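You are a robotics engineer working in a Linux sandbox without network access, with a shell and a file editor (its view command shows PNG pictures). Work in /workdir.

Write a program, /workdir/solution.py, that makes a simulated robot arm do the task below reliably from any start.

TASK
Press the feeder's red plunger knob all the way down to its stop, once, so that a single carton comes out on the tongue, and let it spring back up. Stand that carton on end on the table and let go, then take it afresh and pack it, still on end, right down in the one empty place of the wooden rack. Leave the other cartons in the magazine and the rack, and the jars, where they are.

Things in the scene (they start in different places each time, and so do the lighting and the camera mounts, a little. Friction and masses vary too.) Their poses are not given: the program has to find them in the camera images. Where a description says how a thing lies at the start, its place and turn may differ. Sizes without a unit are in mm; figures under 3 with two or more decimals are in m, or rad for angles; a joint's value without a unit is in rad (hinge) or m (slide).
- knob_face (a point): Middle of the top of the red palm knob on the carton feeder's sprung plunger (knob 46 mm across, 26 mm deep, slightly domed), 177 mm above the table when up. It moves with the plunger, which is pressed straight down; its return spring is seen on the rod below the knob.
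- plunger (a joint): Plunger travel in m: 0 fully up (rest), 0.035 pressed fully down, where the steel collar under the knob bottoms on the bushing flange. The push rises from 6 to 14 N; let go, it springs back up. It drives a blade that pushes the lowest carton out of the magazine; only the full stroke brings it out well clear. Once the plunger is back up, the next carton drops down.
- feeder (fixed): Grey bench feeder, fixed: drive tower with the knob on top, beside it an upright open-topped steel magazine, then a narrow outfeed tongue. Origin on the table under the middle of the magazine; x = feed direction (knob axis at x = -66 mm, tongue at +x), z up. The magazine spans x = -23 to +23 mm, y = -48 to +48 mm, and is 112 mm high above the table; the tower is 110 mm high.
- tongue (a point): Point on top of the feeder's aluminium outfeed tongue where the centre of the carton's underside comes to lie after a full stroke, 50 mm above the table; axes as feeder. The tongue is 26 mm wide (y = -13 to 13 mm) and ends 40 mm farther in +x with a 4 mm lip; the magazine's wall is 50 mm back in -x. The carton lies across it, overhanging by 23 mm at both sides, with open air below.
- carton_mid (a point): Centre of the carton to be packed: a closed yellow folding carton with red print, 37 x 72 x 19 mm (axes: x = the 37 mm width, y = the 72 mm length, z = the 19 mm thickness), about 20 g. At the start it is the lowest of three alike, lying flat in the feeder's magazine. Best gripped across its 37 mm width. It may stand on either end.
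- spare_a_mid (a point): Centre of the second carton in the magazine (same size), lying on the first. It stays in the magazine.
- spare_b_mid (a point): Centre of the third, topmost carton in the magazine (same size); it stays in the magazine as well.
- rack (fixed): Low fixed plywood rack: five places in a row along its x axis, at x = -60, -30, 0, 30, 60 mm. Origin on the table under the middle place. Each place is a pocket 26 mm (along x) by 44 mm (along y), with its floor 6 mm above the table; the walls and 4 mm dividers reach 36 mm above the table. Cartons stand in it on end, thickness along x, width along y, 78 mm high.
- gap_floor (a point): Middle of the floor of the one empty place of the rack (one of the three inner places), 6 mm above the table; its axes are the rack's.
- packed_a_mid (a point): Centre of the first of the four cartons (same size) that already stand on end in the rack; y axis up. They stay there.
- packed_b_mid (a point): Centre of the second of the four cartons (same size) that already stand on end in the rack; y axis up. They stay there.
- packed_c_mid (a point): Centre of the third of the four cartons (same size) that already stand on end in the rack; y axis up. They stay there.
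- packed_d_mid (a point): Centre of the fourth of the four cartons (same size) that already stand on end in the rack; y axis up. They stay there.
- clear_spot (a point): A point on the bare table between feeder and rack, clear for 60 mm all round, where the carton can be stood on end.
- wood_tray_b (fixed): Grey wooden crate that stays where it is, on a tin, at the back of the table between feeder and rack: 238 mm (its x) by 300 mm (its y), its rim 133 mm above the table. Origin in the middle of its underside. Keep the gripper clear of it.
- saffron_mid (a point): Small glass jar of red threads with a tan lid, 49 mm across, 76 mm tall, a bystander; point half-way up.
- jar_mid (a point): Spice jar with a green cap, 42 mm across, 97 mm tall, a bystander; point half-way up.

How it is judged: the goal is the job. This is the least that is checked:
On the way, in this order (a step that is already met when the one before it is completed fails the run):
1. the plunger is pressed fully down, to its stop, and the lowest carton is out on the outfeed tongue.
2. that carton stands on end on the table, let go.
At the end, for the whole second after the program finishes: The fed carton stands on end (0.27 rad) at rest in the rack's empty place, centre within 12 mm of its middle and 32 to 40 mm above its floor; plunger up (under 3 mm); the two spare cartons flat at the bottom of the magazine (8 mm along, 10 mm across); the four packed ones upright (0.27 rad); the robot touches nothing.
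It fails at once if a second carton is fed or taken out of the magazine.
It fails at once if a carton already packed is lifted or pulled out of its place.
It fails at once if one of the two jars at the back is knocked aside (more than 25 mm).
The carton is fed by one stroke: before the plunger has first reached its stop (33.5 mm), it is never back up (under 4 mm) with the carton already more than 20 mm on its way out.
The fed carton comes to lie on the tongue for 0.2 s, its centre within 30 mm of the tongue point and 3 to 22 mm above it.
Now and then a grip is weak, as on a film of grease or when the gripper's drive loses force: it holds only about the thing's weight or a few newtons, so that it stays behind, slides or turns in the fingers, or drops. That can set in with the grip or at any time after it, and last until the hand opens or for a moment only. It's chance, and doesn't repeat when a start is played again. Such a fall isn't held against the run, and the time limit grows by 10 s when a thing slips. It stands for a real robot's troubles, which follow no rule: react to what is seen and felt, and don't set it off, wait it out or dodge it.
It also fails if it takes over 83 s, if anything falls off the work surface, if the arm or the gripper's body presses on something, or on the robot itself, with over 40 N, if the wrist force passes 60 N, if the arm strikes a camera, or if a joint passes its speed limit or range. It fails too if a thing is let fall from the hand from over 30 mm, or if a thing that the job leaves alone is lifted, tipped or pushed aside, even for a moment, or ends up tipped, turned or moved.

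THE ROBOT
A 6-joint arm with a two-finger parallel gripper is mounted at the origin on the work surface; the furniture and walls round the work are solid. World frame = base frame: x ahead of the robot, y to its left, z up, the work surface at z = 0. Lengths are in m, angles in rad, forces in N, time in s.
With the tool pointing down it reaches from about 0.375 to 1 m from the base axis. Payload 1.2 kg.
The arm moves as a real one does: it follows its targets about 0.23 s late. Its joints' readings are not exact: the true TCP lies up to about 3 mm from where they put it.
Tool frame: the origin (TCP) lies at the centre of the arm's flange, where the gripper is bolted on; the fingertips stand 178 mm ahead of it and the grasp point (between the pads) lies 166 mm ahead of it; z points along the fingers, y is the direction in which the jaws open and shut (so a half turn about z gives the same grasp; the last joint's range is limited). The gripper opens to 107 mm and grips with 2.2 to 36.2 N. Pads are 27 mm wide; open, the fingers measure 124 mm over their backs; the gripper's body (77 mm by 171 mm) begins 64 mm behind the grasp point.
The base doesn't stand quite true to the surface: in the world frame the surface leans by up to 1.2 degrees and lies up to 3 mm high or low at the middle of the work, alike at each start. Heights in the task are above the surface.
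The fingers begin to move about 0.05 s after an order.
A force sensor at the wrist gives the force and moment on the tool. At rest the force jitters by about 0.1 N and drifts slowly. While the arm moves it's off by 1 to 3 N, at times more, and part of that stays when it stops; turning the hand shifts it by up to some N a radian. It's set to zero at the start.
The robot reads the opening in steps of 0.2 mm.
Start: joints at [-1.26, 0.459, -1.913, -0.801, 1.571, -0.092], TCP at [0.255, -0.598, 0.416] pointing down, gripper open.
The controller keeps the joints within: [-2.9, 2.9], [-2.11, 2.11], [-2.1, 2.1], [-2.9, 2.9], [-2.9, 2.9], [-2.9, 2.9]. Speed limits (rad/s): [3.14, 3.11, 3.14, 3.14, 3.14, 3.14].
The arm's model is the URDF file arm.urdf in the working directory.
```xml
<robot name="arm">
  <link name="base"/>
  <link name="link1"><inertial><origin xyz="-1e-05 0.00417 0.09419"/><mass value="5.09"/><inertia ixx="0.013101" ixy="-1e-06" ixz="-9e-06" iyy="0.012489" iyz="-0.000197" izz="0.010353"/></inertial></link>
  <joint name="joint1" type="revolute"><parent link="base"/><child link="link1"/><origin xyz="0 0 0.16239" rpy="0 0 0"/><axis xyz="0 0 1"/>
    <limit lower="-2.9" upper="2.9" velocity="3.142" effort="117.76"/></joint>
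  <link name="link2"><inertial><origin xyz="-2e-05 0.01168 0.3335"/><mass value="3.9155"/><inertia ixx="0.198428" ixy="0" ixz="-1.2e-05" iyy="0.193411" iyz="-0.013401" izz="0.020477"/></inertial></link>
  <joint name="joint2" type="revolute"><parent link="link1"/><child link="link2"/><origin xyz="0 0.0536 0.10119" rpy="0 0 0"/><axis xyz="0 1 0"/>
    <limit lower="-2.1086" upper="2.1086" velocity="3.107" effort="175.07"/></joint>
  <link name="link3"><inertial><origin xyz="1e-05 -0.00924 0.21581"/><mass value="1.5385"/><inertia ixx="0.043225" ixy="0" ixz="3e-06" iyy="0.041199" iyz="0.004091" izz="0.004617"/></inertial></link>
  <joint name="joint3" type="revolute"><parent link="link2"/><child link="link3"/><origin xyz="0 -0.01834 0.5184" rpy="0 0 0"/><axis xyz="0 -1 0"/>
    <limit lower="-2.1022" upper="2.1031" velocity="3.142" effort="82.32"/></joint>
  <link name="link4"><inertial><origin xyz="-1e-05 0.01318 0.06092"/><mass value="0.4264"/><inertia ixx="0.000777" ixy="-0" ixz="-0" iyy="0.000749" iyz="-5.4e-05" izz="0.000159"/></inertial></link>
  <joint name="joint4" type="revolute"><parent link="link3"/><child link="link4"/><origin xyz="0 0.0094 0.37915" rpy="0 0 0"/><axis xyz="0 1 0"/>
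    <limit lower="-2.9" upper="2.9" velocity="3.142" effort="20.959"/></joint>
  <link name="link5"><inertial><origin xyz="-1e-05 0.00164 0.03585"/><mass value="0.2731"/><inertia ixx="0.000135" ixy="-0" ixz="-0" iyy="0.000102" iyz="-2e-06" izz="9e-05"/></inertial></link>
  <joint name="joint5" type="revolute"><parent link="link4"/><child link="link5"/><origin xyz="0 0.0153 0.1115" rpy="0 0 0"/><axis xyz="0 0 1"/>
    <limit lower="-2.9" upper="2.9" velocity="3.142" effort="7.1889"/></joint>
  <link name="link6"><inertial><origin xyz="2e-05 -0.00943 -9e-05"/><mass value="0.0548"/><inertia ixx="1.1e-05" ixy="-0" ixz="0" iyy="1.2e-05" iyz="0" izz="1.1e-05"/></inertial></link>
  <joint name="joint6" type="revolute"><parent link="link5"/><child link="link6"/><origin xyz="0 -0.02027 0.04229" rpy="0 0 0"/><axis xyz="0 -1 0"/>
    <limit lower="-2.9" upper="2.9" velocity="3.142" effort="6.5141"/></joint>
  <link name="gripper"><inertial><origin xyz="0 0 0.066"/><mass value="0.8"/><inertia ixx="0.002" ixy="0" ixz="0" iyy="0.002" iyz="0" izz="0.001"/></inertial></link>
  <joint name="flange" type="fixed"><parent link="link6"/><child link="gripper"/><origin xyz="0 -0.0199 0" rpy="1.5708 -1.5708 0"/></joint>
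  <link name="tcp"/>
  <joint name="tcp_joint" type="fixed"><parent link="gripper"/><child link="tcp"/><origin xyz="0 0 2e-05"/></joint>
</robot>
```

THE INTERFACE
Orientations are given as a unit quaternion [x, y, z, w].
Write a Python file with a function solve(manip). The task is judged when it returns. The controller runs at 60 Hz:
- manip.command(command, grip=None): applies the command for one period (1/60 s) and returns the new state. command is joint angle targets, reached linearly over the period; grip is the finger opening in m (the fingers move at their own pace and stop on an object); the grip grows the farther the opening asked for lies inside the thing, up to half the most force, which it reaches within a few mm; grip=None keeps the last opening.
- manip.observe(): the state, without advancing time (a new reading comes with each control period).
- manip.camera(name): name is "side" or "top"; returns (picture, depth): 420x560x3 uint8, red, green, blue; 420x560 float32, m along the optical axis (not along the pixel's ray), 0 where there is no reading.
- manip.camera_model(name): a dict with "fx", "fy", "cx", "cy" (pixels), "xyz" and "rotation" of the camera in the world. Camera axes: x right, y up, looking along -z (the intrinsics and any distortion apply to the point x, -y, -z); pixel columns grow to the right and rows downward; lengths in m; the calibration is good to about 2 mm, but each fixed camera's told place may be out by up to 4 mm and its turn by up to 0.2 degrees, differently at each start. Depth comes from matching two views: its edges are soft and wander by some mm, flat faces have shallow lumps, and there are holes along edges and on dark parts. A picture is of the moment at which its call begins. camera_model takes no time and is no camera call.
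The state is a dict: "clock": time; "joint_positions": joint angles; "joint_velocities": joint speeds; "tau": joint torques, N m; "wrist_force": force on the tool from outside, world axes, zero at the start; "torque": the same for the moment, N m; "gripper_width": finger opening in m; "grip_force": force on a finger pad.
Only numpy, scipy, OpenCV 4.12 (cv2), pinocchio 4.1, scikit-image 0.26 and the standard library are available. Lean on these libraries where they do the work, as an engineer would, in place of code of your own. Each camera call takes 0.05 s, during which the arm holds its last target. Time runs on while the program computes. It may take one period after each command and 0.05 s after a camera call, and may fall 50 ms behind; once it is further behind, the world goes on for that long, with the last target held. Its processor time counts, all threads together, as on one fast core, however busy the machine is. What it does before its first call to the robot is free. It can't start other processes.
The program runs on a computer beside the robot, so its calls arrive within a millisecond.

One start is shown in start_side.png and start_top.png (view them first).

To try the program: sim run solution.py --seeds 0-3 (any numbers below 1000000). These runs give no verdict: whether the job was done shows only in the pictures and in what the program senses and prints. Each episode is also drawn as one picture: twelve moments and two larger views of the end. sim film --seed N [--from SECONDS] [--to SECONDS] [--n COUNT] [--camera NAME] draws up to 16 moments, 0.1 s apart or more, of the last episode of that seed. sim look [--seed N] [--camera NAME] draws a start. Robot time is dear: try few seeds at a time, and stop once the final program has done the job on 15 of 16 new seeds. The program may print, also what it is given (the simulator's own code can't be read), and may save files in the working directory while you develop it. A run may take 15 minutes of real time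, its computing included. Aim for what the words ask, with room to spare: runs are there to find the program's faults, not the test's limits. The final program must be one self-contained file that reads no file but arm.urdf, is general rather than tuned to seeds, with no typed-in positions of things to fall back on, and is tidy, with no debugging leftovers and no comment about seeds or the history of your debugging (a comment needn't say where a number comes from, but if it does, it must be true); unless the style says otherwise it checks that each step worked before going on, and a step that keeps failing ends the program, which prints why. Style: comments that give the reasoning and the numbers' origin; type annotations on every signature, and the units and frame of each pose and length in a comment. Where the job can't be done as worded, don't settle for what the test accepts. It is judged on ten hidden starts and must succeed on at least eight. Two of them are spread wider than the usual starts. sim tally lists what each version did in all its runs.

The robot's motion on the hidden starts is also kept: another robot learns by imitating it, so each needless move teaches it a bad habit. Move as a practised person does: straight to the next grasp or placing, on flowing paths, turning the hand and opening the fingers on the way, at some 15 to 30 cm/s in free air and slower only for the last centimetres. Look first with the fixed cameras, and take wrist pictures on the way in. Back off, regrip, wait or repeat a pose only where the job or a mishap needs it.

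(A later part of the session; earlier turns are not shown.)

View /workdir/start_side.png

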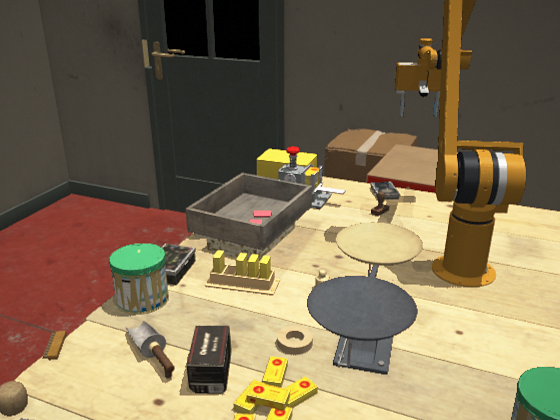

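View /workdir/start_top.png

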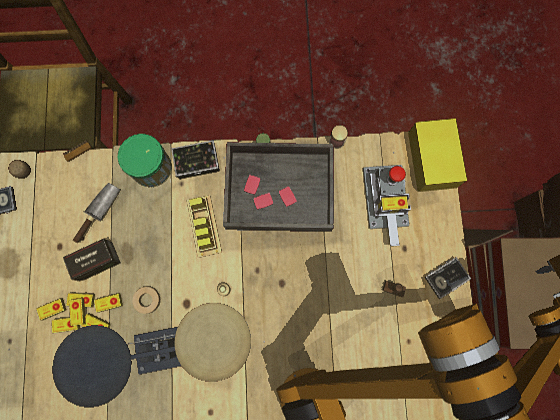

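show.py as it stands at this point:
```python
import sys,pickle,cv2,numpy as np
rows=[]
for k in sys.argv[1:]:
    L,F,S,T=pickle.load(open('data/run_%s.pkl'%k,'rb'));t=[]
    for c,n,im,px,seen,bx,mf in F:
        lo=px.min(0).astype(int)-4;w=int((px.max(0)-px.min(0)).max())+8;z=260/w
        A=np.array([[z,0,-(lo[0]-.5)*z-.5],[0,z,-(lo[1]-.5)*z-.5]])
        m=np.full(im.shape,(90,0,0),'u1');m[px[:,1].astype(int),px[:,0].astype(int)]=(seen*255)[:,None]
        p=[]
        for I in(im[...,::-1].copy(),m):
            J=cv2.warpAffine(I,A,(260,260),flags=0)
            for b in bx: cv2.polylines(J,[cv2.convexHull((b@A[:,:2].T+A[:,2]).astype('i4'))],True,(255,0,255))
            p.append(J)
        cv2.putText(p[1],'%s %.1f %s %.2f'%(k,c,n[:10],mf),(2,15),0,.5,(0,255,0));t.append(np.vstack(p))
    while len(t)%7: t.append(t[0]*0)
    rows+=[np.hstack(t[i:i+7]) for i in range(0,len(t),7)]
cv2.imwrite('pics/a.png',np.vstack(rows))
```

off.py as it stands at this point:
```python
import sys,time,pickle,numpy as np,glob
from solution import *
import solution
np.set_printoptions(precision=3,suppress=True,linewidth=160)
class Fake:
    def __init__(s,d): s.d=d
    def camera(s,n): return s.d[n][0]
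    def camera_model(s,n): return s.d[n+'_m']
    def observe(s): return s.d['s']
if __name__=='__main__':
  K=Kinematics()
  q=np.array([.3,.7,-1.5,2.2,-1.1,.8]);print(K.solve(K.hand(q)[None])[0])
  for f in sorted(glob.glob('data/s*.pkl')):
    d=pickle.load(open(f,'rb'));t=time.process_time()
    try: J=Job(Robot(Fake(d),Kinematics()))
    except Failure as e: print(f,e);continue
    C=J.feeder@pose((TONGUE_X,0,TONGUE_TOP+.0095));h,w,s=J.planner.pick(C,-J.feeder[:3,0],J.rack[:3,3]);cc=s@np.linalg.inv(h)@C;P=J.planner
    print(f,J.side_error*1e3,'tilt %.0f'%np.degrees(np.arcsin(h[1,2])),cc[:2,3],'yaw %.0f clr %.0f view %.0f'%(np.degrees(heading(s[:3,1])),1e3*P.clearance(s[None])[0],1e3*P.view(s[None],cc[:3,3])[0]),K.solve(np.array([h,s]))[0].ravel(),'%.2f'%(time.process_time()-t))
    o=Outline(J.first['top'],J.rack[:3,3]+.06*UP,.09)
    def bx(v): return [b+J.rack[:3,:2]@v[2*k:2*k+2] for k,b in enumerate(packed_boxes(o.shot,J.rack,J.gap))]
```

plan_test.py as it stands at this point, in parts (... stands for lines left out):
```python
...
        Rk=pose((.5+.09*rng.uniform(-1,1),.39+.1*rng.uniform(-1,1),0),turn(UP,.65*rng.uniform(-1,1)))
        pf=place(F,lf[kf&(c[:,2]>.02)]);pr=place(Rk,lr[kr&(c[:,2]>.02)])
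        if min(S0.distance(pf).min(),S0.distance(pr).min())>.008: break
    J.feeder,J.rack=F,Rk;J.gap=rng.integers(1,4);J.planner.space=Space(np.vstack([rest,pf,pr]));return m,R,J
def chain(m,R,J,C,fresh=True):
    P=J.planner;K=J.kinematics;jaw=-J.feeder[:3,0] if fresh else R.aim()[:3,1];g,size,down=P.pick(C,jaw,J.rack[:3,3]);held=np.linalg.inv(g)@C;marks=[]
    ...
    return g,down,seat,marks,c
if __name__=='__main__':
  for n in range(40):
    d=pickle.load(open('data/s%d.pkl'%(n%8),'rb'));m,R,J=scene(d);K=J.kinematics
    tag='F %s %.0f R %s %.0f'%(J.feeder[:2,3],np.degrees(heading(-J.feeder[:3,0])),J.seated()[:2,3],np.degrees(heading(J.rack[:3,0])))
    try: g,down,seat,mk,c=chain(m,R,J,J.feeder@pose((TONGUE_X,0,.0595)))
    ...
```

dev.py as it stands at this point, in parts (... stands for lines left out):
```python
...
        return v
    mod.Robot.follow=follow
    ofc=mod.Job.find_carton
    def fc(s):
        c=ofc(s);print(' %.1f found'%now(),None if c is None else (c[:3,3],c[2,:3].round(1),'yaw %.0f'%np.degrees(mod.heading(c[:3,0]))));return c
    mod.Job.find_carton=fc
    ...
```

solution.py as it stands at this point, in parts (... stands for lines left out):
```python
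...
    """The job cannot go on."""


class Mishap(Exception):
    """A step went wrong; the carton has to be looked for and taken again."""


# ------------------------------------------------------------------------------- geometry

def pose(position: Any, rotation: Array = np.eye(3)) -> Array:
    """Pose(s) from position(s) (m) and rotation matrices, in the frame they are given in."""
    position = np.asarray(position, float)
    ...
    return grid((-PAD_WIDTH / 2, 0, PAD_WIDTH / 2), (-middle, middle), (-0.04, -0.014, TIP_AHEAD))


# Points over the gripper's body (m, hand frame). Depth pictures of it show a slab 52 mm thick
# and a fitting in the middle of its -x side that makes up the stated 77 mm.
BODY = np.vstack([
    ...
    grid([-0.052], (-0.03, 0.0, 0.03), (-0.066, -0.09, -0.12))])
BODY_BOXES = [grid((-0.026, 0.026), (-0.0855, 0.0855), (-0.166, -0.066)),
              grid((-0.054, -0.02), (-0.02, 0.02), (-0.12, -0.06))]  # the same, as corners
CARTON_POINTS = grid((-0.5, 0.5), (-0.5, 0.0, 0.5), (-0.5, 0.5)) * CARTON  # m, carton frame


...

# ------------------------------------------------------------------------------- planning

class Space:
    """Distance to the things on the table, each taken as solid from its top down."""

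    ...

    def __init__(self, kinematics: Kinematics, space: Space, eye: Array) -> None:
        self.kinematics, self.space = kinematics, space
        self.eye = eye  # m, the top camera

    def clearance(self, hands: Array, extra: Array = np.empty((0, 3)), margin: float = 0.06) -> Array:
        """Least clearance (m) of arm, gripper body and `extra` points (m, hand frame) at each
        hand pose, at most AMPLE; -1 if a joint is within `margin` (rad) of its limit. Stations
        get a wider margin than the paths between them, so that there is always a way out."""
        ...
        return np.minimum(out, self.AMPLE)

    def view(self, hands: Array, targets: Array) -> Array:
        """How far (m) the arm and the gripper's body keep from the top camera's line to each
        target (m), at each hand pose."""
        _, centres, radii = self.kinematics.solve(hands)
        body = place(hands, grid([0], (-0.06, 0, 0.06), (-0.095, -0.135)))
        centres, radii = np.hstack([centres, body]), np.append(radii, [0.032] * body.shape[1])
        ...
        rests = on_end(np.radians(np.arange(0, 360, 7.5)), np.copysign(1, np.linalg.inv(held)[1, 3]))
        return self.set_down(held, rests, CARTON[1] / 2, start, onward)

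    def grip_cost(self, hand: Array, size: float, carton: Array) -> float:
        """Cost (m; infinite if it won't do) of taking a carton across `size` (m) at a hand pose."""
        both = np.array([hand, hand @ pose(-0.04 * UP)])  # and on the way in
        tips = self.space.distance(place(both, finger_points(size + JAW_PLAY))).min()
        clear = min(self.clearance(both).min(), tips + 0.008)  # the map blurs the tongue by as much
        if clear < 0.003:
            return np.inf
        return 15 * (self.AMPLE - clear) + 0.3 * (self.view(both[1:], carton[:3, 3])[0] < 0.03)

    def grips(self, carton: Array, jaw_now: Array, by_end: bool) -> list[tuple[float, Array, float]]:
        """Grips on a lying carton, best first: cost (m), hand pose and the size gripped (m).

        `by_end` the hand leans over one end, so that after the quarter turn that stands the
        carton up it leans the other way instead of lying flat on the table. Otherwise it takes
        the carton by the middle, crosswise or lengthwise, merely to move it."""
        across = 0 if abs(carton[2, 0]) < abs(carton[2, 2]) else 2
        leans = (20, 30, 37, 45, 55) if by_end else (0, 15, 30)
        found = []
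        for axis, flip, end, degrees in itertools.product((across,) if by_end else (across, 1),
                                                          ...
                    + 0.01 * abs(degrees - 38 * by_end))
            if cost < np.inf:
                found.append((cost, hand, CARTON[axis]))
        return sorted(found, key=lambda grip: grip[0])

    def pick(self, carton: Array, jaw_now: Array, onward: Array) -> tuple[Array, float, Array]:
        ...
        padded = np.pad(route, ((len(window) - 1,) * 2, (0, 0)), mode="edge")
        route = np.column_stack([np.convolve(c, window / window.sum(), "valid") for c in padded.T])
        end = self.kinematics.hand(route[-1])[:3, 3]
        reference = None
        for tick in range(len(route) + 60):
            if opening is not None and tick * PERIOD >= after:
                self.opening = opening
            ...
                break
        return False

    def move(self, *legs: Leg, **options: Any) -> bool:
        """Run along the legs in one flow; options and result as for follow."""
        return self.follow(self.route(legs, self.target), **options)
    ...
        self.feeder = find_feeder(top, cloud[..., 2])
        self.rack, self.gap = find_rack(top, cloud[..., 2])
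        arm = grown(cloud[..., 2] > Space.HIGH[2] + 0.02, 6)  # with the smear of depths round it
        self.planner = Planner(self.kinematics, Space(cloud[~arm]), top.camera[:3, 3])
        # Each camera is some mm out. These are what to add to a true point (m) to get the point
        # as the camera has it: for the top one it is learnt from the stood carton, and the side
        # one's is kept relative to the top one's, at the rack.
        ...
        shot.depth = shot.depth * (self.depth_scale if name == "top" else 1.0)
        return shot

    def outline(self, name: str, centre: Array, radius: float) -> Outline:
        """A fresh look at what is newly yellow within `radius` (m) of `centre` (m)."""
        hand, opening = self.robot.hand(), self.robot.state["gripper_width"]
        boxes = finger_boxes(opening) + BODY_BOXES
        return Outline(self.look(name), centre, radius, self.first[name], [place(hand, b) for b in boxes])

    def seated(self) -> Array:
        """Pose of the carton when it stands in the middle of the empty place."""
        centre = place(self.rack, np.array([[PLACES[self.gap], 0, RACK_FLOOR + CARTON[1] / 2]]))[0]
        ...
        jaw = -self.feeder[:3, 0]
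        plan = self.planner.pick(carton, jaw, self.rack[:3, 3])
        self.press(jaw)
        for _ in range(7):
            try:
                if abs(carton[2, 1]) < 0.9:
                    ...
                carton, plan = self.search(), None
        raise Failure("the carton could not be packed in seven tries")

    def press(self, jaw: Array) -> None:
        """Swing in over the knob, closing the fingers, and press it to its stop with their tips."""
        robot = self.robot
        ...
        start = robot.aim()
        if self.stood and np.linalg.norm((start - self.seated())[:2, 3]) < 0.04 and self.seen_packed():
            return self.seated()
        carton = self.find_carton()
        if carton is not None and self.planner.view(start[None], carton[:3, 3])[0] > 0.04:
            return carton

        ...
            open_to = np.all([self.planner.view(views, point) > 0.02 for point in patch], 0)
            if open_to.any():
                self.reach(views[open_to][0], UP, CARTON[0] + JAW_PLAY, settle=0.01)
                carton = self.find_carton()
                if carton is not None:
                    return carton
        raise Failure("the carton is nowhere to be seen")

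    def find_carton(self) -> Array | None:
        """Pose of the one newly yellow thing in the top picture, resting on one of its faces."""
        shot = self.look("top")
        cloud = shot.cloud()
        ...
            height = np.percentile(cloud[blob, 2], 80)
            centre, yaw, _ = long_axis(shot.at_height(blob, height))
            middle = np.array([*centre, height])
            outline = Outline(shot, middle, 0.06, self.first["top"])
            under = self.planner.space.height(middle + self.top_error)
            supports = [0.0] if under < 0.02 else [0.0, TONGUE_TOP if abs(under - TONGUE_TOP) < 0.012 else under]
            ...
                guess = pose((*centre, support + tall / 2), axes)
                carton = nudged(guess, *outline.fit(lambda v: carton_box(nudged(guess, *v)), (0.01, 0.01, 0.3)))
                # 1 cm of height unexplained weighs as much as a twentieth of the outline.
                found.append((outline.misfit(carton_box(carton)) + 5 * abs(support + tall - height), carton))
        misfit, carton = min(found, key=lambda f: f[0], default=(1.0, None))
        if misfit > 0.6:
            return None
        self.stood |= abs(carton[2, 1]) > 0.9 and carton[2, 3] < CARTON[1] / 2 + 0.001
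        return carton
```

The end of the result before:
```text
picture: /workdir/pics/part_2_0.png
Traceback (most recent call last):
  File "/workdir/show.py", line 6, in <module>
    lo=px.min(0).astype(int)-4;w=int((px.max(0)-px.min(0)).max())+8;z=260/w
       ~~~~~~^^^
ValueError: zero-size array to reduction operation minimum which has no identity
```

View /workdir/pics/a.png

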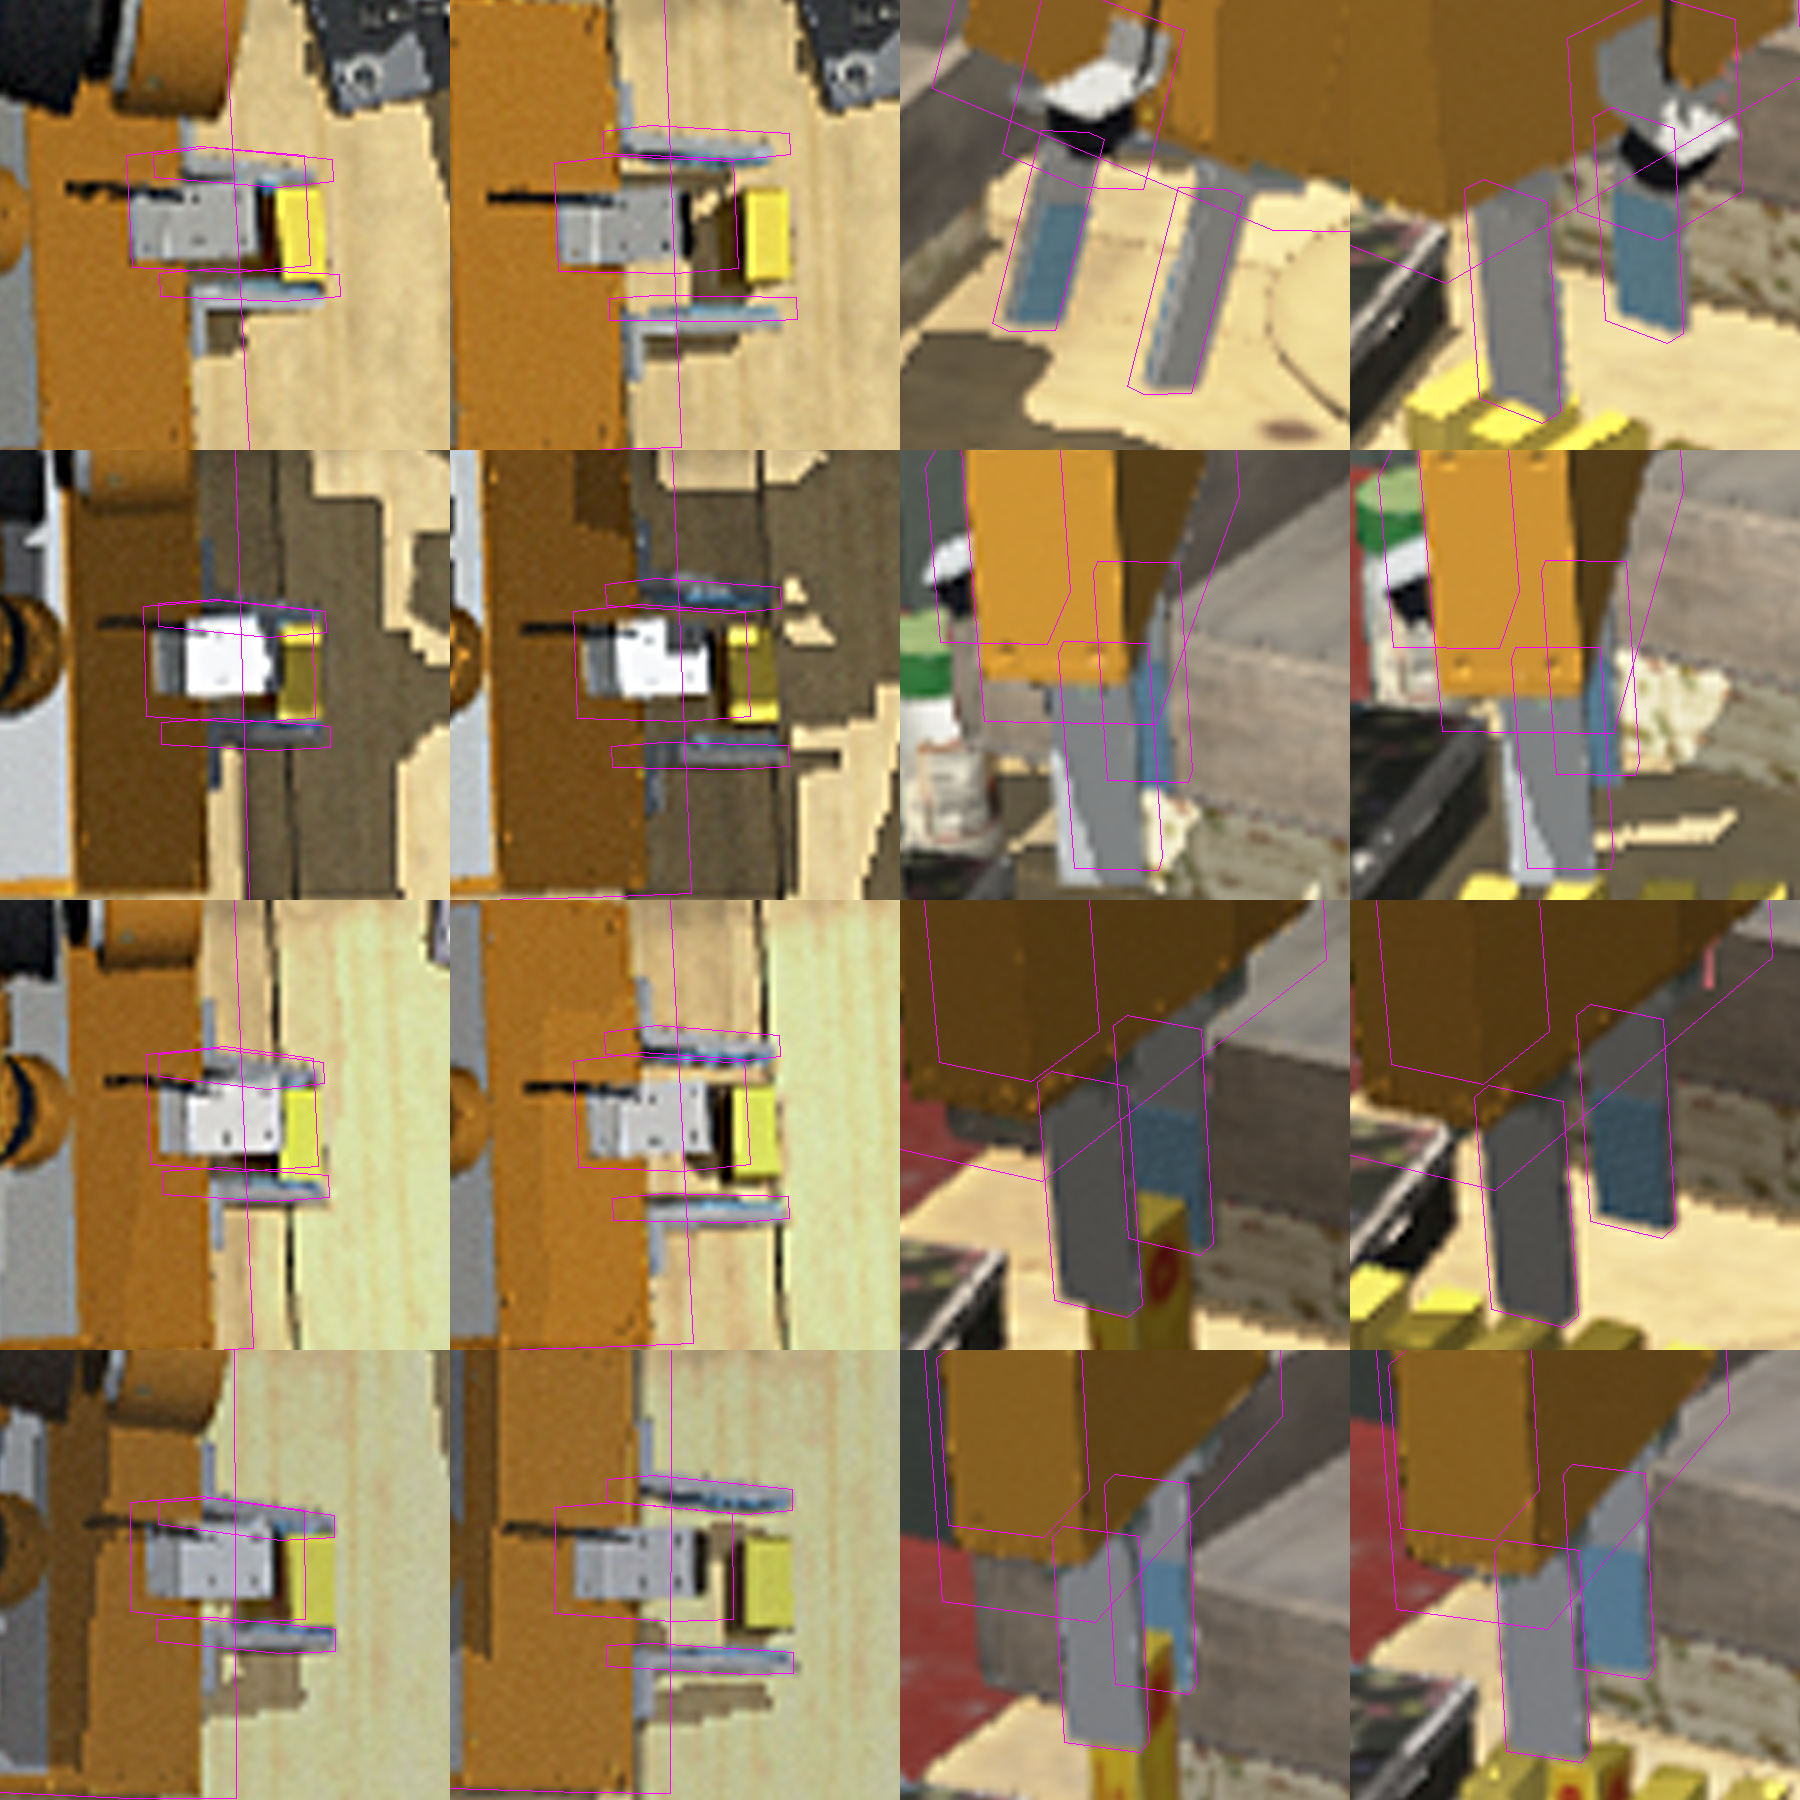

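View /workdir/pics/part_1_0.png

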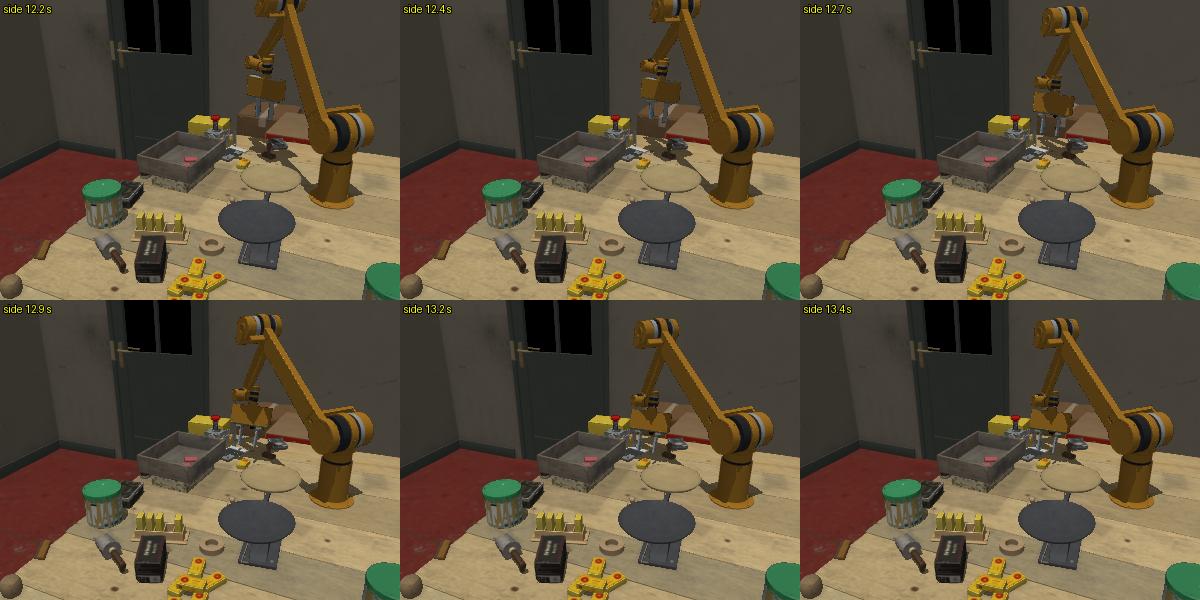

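```bash
cd /workdir; export OMP_NUM_THREADS=1; sed -i 's/^        lo=px.min/        if not len(px): continue\n        lo=px.min/' show.py; python show.py 0575; python - <<'E'
s=open('solution.py').read()
def rep(a,b):
    global s
    assert s.count(a)==1,a
    s=s.replace(a,b)
def between(a,b,new):
    global s
    assert s.count(a)==1,a
    i=s.index(a);j=s.index(b,i);s=s[:i]+new+s[j:]
between("# Points over the gripper's body","CARTON_POINTS =",'''# The gripper's body (m, hand frame) as the cameras show it: a slab 52 mm thick, and a fitting in
# the middle of its -x side that makes up the stated 77 mm. Only the fingers' carriages come
# forward to the stated 64 mm. As corners of boxes, and as points for clearance checks.
BODY_BOXES = [grid((-0.026, 0.026), (-0.0855, 0.0855), (-0.166, -0.074)),
              grid((-0.052, -0.026), (-0.017, 0.017), (-0.115, -0.076))]
BODY = np.vstack([
    grid(np.linspace(-0.026, 0.026, 4), np.linspace(-0.0855, 0.0855, 11), [-0.074]),
    grid((-0.026, 0.026), np.linspace(-0.0855, 0.0855, 7), (-0.1, -0.13, -0.16)),
    grid((-0.04, -0.054), (-0.017, 0.0, 0.017), (-0.074, -0.095, -0.115)),
    grid((-0.013, 0.013), (-0.06, -0.04, 0.04, 0.06), [-0.064])])
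''')
rep('''class Space:''','''def known_tops(feeder: Array, rack: Array, gap: int) -> Array:
    """Points (m) over the tops of the feeder's and the rack's parts. The depth picture rounds
    such slim things off, and they are the ones the hand comes closest to."""
    def top(frame: Array, x: tuple[float, float], half_y: float, z: float) -> Array:
        """A rectangle's points; its x range, half width and height (m) are in the given frame."""
        return place(frame, grid(np.linspace(*x, 40), np.linspace(-half_y, half_y, 24), [z]))

    return np.vstack(
        [top(feeder, (-0.023, 0.023), 0.048, 0.112), top(feeder, (0.023, 0.113), 0.013, TONGUE_TOP),
         top(feeder, (KNOB_X - 0.02, KNOB_X + 0.02), 0.02, KNOB_TOP), top(rack, (-0.077, 0.077), 0.026, RACK_WALL)]
        + [top(rack, (x - CARTON[2] / 2, x + CARTON[2] / 2), CARTON[0] / 2, RACK_TOP) for x in np.delete(PLACES, gap)])


class Space:''')
rep('''        self.planner = Planner(self.kinematics, Space(cloud[~arm]), top.camera[:3, 3])
''','''        space = Space(np.vstack([cloud[~arm], known_tops(self.feeder, self.rack, self.gap)]))
        self.planner = Planner(self.kinematics, space, top.camera[:3, 3])
''')
between("    def grip_cost(","    def grips(",'''    def grip_cost(self, hand: Array, size: float, carton: Array) -> float:
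        """Cost (m; infinite if it won't do) of taking a carton across `size` (m) at a hand pose."""
        way_in = hand @ pose(np.outer((0, -0.02, -0.04), UP))
        tips = self.space.distance(place(way_in, finger_points(size + JAW_PLAY))).min()
        if carton[2, 3] > TONGUE_TOP:  # the fingers are meant to pass close by what it lies on
            tips += 0.008
        clear = min(self.clearance(way_in).min(), tips)
        if clear < 0.006 or any(np.abs(hand - bad).max() < 0.3 for bad in self.bumped):
            return np.inf
        return 15 * (self.AMPLE - clear) + 0.3 * (self.view(way_in[2:], carton[:3, 3])[0] < 0.03)

''')
rep('''the top camera

    def clearance''','''the top camera
        self.bumped: list[Array] = []  # hand poses that met with something unmapped

    def clearance''')
between('''        leans = (20, 30''','''        return sorted(found''','''        # 22 mm along and 5 mm up keep the fingertips off the tongue, which ends 13 mm along;
        # 30 mm is for a carton that has fallen close to something.
        choices = ([(across, along, degrees) for along in (0.022, 0.03) for degrees in (20, 30, 37, 45, 55)] if by_end
                   else [(axis, along, degrees) for axis, along in ((across, 0), (across, 0.025), (1, 0))
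                         for degrees in (0, 15, 30)])
        found = []
        for (axis, along, degrees), flip, end in itertools.product(choices, (1, -1), (1, -1)):
            jaw = flip * carton[:3, axis] * np.copysign(1, carton[:3, axis] @ jaw_now)
            outward = end * carton[:3, across if axis == 1 else 1]
            axes = hand_axes(jaw, np.radians(degrees) * np.sign(np.cross(jaw, UP) @ outward))
            hand = pose(carton[:3, 3] + along * outward + 0.005 * UP, axes)
            lowest = place(hand, finger_points(CARTON[axis] + JAW_PLAY))[:, 2].min()
            hand = shifted(hand, max(0.004 - lowest, 0) * UP)
            cost = (self.grip_cost(hand, CARTON[axis], carton) + 0.4 * (flip < 0)
                    + 0.01 * abs(degrees - 38 * by_end) + 40 * max(along - 0.022, 0))
            if cost < np.inf:
                found.append((cost, hand, CARTON[axis]))
''')
rep("the carton by the middle, crosswise or lengthwise, merely to move it.","the carton any way it can, crosswise or lengthwise, merely to move it.")
rep('''class Mishap(Exception):
    """A step went wrong; the carton has to be looked for and taken again."""
''','''class Mishap(Exception):
    """A step went wrong; the carton has to be looked for and taken again."""


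class Bump(Mishap):
    """The hand ran into something."""
''')
between("        reference = None\n","    def move(self",'''        reference, trail = None, []
        for tick in range(len(route) + 60):
            if opening is not None and tick * PERIOD >= after:
                self.opening = opening
            self.step(route[min(tick, len(route) - 1)])
            trail.append(np.array(self.state["joint_positions"]))
            here = self.hand()[:3, 3]
            force, lately = self.forces[-1], np.median(self.forces, axis=0)
            if reference is None and here[2] < feel_below:
                reference = lately[2]
            if reference is not None and force[2] - reference > push:
                self.step(trail[-1])
                return True
            # The offset can reach 10 N, so a bump is told by a jump, or else by sheer size.
            growth = np.linalg.norm(force) - np.linalg.norm(lately)
            if growth > 2 and (np.linalg.norm(force - lately) > 15 or np.linalg.norm(force) > 36):
                for _ in range(20):
                    self.step(trail[max(tick - 6, 0)])  # back to where it was a tenth of a second ago
                raise Bump("the hand ran into something")
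            if tick >= len(route) - 1 and np.linalg.norm(here - end) < settle:
                break
        return False

''')
between("        for _ in range(7):","    def press(",'''        for attempt in range(6):
            try:
                if attempt:
                    carton = self.search()
                if abs(carton[2, 1]) < 0.9:
                    if attempt:
                        plan = self.planner.pick(carton, self.robot.aim()[:3, 1], self.rack[:3, 3])
                    carton = self.stand(carton, *plan)
                if not self.is_packed(carton):
                    self.pack(carton)
                print("Done: the carton stands in the rack's empty place.")
                return
            except Mishap as mishap:
                print(f"At {self.robot.state['clock']:.1f} s {mishap}.")
                if isinstance(mishap, Bump):
                    self.planner.bumped.append(self.robot.aim())
        raise Failure("the carton could not be packed in six tries")

''')
rep('''        carton = self.find_carton()
        if carton is not None and self.planner.view(start[None], carton[:3, 3])[0] > 0.04:
            return carton
''','''        carton = self.find_carton(0.6)
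        if carton is not None:
            return carton
''')
rep("                carton = self.find_carton()\n","                carton = self.find_carton(0.3)\n")
rep('''    def find_carton(self) -> Array | None:
        """Pose of the one newly yellow thing in the top picture, resting on one of its faces."""''','''    def find_carton(self, in_sight: float) -> Array | None:
        """Pose of the one newly yellow thing in the top picture, resting on one of its faces;
        None unless the share `in_sight` of it shows."""''')
rep('''                found.append((outline.misfit(carton_box(carton)) + 5 * abs(support + tall - height), carton))
        misfit, carton = min(found, key=lambda f: f[0], default=(1.0, None))
        if misfit > 0.6:
''','''                misfit = outline.misfit(carton_box(carton)) + 5 * abs(support + tall - height)
                area = cv2.contourArea(cv2.convexHull(shot.project(carton_box(carton)[0]).astype(np.float32)))
                found.append((misfit, outline.drawn(carton_box(carton)).sum() / area, carton))
        misfit, share, carton = min(found, key=lambda f: f[0], default=(1.0, 0.0, None))
        if misfit > 0.6 or share < in_sight:
''')
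rep('''outline = Outline(shot, middle, 0.06, self.first["top"])''','''outline = self.outline(shot, "top", middle, 0.06)''')
between("    def outline(self","    def seated(",'''    def outline(self, name: str, centre: Array, radius: float, shot: Shot | None = None) -> Outline:
        """What is newly yellow within `radius` (m) of `centre` (m), in this shot or a fresh one."""
        hand, opening = self.robot.hand(), self.robot.state["gripper_width"]
        hiding = [place(hand, box) for box in finger_boxes(opening) + BODY_BOXES]
        return Outline(shot or self.look(name), centre, radius, self.first[name], hiding)

''')
rep('''self.outline(shot, "top", middle, 0.06)''','''self.outline("top", middle, 0.06, shot)''')
open('solution.py','w').write(s)
s=open('plan_test.py').read()
rep("Space(np.vstack([rest,pf,pr]))","Space(np.vstack([rest,pf,pr,known_tops(F,Rk,J.gap)]))")
open('plan_test.py','w').write(s)
s=open('dev.py').read()
rep("def fc(s):","def fc(s,a):");rep("ofc(s)","ofc(s,a)")
open('dev.py','w').write(s)
E
cat > cover.py <<'E'
from plan_test import *
import collections
rng=np.random.default_rng(int(sys.argv[1]));res=collections.Counter()
for i in range(8):
    d=pickle.load(open('data/s%d.pkl'%i,'rb'));m=Kin(d);R=Robot(m,Kinematics());J=Job(R);K=J.kinematics
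    for n in range(12):
        zone='tongue' if n<6 else 'way'
        while 1:
            p=place(J.feeder,np.array([[rng.uniform(.05,.13),rng.uniform(-.09,.07),0]]))[0] if n<6 else np.array([rng.uniform(.32,.44),rng.uniform(-.15,.33),0])
            ax=turn(UP,rng.uniform(-3,3) if n>=6 else heading(J.feeder[:3,0])+rng.normal()*.5)@(np.eye(3) if rng.random()<.8 else turn((0,1,0),np.pi/2));C=pose(p+abs(ax[2])@CARTON/2*UP,ax)
            if n<6 or J.planner.space.distance(place(C,CARTON_POINTS)).min()>0: break
        q=K.solve(pose((.42,p[1]*.8,.2),hand_axes(np.array([1.,0,0])))[None])[0][0];m.q=q;m.f=[q,q];R.target=q;m.log=[];J.rise=0
        try:
            g,dn,seat,mk,c=chain(m,R,J,C,False);r='stand' if seat is not None else 'lay'
            H=np.array([K.hand(q) for q in m.log]);cl=J.planner.clearance(H,margin=0).min()
            if cl<.003: r+=' low';print(i,zone,r,cl,C[:3,3])
        except Failure as e: r=str(e)[:25];print(i,zone,r,place(np.linalg.inv(J.feeder),p[None])[0] if n<6 else p,round(np.degrees(heading(ax[:,1]))),len(m.log))
        res[zone,r]+=1
print(sorted(res.items()))
E
(for i in 1 2 3; do python plan_test.py $i > p$i.txt & done; python cover.py 0; wait); grep -E "FAIL|clr \[[^]]*(-| [0-9]\.)|clr \[[0-9]\." p[123].txt; python off.py | cut -c1-200
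```

View /workdir/pics/a.png

```text
0 tongue the carton lies where the [ 0.101 -0.047  0.   ] -88 0
0 tongue the carton lies where the [0.093 0.06  0.   ] -124 0
0 tongue the carton lies where the [ 0.052 -0.07   0.   ] -126 0
0 way the carton lies where the [ 0.425 -0.122  0.   ] 34 0
1 tongue the carton lies where the [0.074 0.018 0.   ] -32 0
1 tongue the carton lies where the [0.085 0.063 0.   ] -25 0
1 way the arm cannot follow any [0.431 0.315 0.   ] -77 0
1 way the arm cannot follow any [0.416 0.293 0.   ] 10 0
2 tongue the carton lies where the [0.085 0.059 0.   ] -124 0
2 tongue the carton lies where the [ 0.127 -0.     0.   ] -102 0
2 way a move would take a joint [0.37  0.243 0.   ] 133 348
2 way stand low -0.003000000026077032 [0.364 0.115 0.019]
3 tongue the carton lies where the [ 0.055 -0.029  0.   ] -123 0
3 way the carton lies where the [0.429 0.119 0.   ] 117 0
3 way stand low -0.003000000026077032 [0.383 0.101 0.019]
4 tongue the carton lies where the [ 0.056 -0.01   0.   ] -24 0
4 tongue the carton lies where the [ 0.081 -0.08   0.   ] -118 0
4 tongue a move would take a joint [0.082 0.05  0.   ] -127 321
4 tongue the carton lies where the [0.056 0.049 0.   ] -107 0
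4 tongue the carton lies where the [0.063 0.018 0.   ] -119 0
4 way the arm cannot follow any [0.359 0.327 0.   ] -173 0
4 way the arm cannot follow any [0.371 0.271 0.   ] -52 0
5 tongue the carton lies where the [ 0.068 -0.032  0.   ] -118 0
5 tongue the carton lies where the [ 0.059 -0.025  0.   ] -98 0
5 tongue a move would take a joint [0.129 0.045 0.   ] -120 304
5 tongue stand low -0.009606122657656667 [ 0.325 -0.178  0.019]
6 tongue the carton lies where the [0.081 0.03  0.   ] -89 0
6 tongue the carton lies where the [0.06  0.026 0.   ] -92 0
6 tongue the carton lies where the [0.057 0.021 0.   ] -111 0
6 tongue the carton lies where the [ 0.104 -0.032  0.   ] -116 0
6 tongue the carton lies where the [ 0.066 -0.008  0.   ] -73 0
7 tongue the carton lies where the [ 0.07  -0.078  0.   ] -93 0
7 tongue the carton lies where the [0.065 0.066 0.   ] -42 0
7 tongue the carton lies where the [ 0.082 -0.053  0.   ] -127 0
7 way the arm cannot follow any [0.376 0.246 0.   ] 152 0
7 way the carton lies where the [ 0.42  -0.067  0.   ] 120 0
[(('tongue', 'a move would take a joint'), 2), (('tongue', 'lay'), 13), (('tongue', 'stand'), 10), (('tongue', 'stand low'), 1), (('tongue', 'the carton lies where the'), 22), (('way', 'a move would take a joint'), 1), (('way', 'lay'), 17), (('way', 'stand'), 20), (('way', 'stand low'), 2), (('way', 'the arm cannot follow any'), 5), (('way', 'the carton lies where the'), 3)]
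[[ 0.3  0.7 -1.5  2.2 -1.1  0.8]]
data/s0.pkl [-9.051  7.397  0.   ] tilt 43 [ 0.335 -0.03 ] yaw 7 clr 25 view 32 [-0.869  1.16  -1.49   2.564 -2.203  0.822  0.184  0.941 -2.024  1.8   -0.787  1.645] 0.29
data/s1.pkl [ 2.073 -6.704  0.   ] tilt 36 [ 0.32 -0.15] yaw -7 clr 21 view 36 [-0.831  1.164 -1.43   2.7   -1.87   0.421 -0.123  0.975 -2.002  1.746 -0.646  1.584] 0.29
data/s2.pkl [-1.567  8.644  0.   ] tilt 43 [ 0.335 -0.06 ] yaw -0 clr 25 view 32 [-0.964  1.156 -1.569  2.571 -2.13   0.677  0.091  0.957 -1.996  1.851 -0.79   1.699] 0.26
data/s3.pkl [ 5.008 -6.298  0.   ] tilt 30 [ 0.35 -0.15] yaw 128 clr 25 view 58 [-0.873  1.147 -1.323  2.666 -1.888  0.605 -1.089  1.106 -2.008  1.889 -2.593 -1.907] 0.25
data/s4.pkl [2.872 3.224 0.   ] tilt 43 [ 0.32 -0.09] yaw -7 clr 25 view 30 [-0.773  1.161 -1.457  2.557 -2.23   0.887 -0.001  0.968 -2.001  1.872 -0.794  1.753] 0.26
data/s5.pkl [1.784 0.003 0.   ] tilt 44 [ 0.335 -0.06 ] yaw -0 clr 25 view 32 [-0.913  1.163 -1.564  2.597 -2.1    0.624  0.091  0.957 -1.996  1.851 -0.79   1.699] 0.25
data/s6.pkl [ 1.808 -2.625  0.   ] tilt 37 [ 0.335 -0.12 ] yaw -0 clr 25 view 39 [-0.775  1.179 -1.345  2.709 -1.972  0.597 -0.031  0.957 -2.017  1.698 -0.646  1.52 ] 0.25
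data/s7.pkl [ 1.548 -2.159  0.   ] tilt 36 [ 0.35 -0.09] yaw 7 clr 25 view 38 [-0.936  1.107 -1.564  2.524 -2.018  0.691  0.055  0.937 -2.027  1.649 -0.65   1.446] 0.26
```

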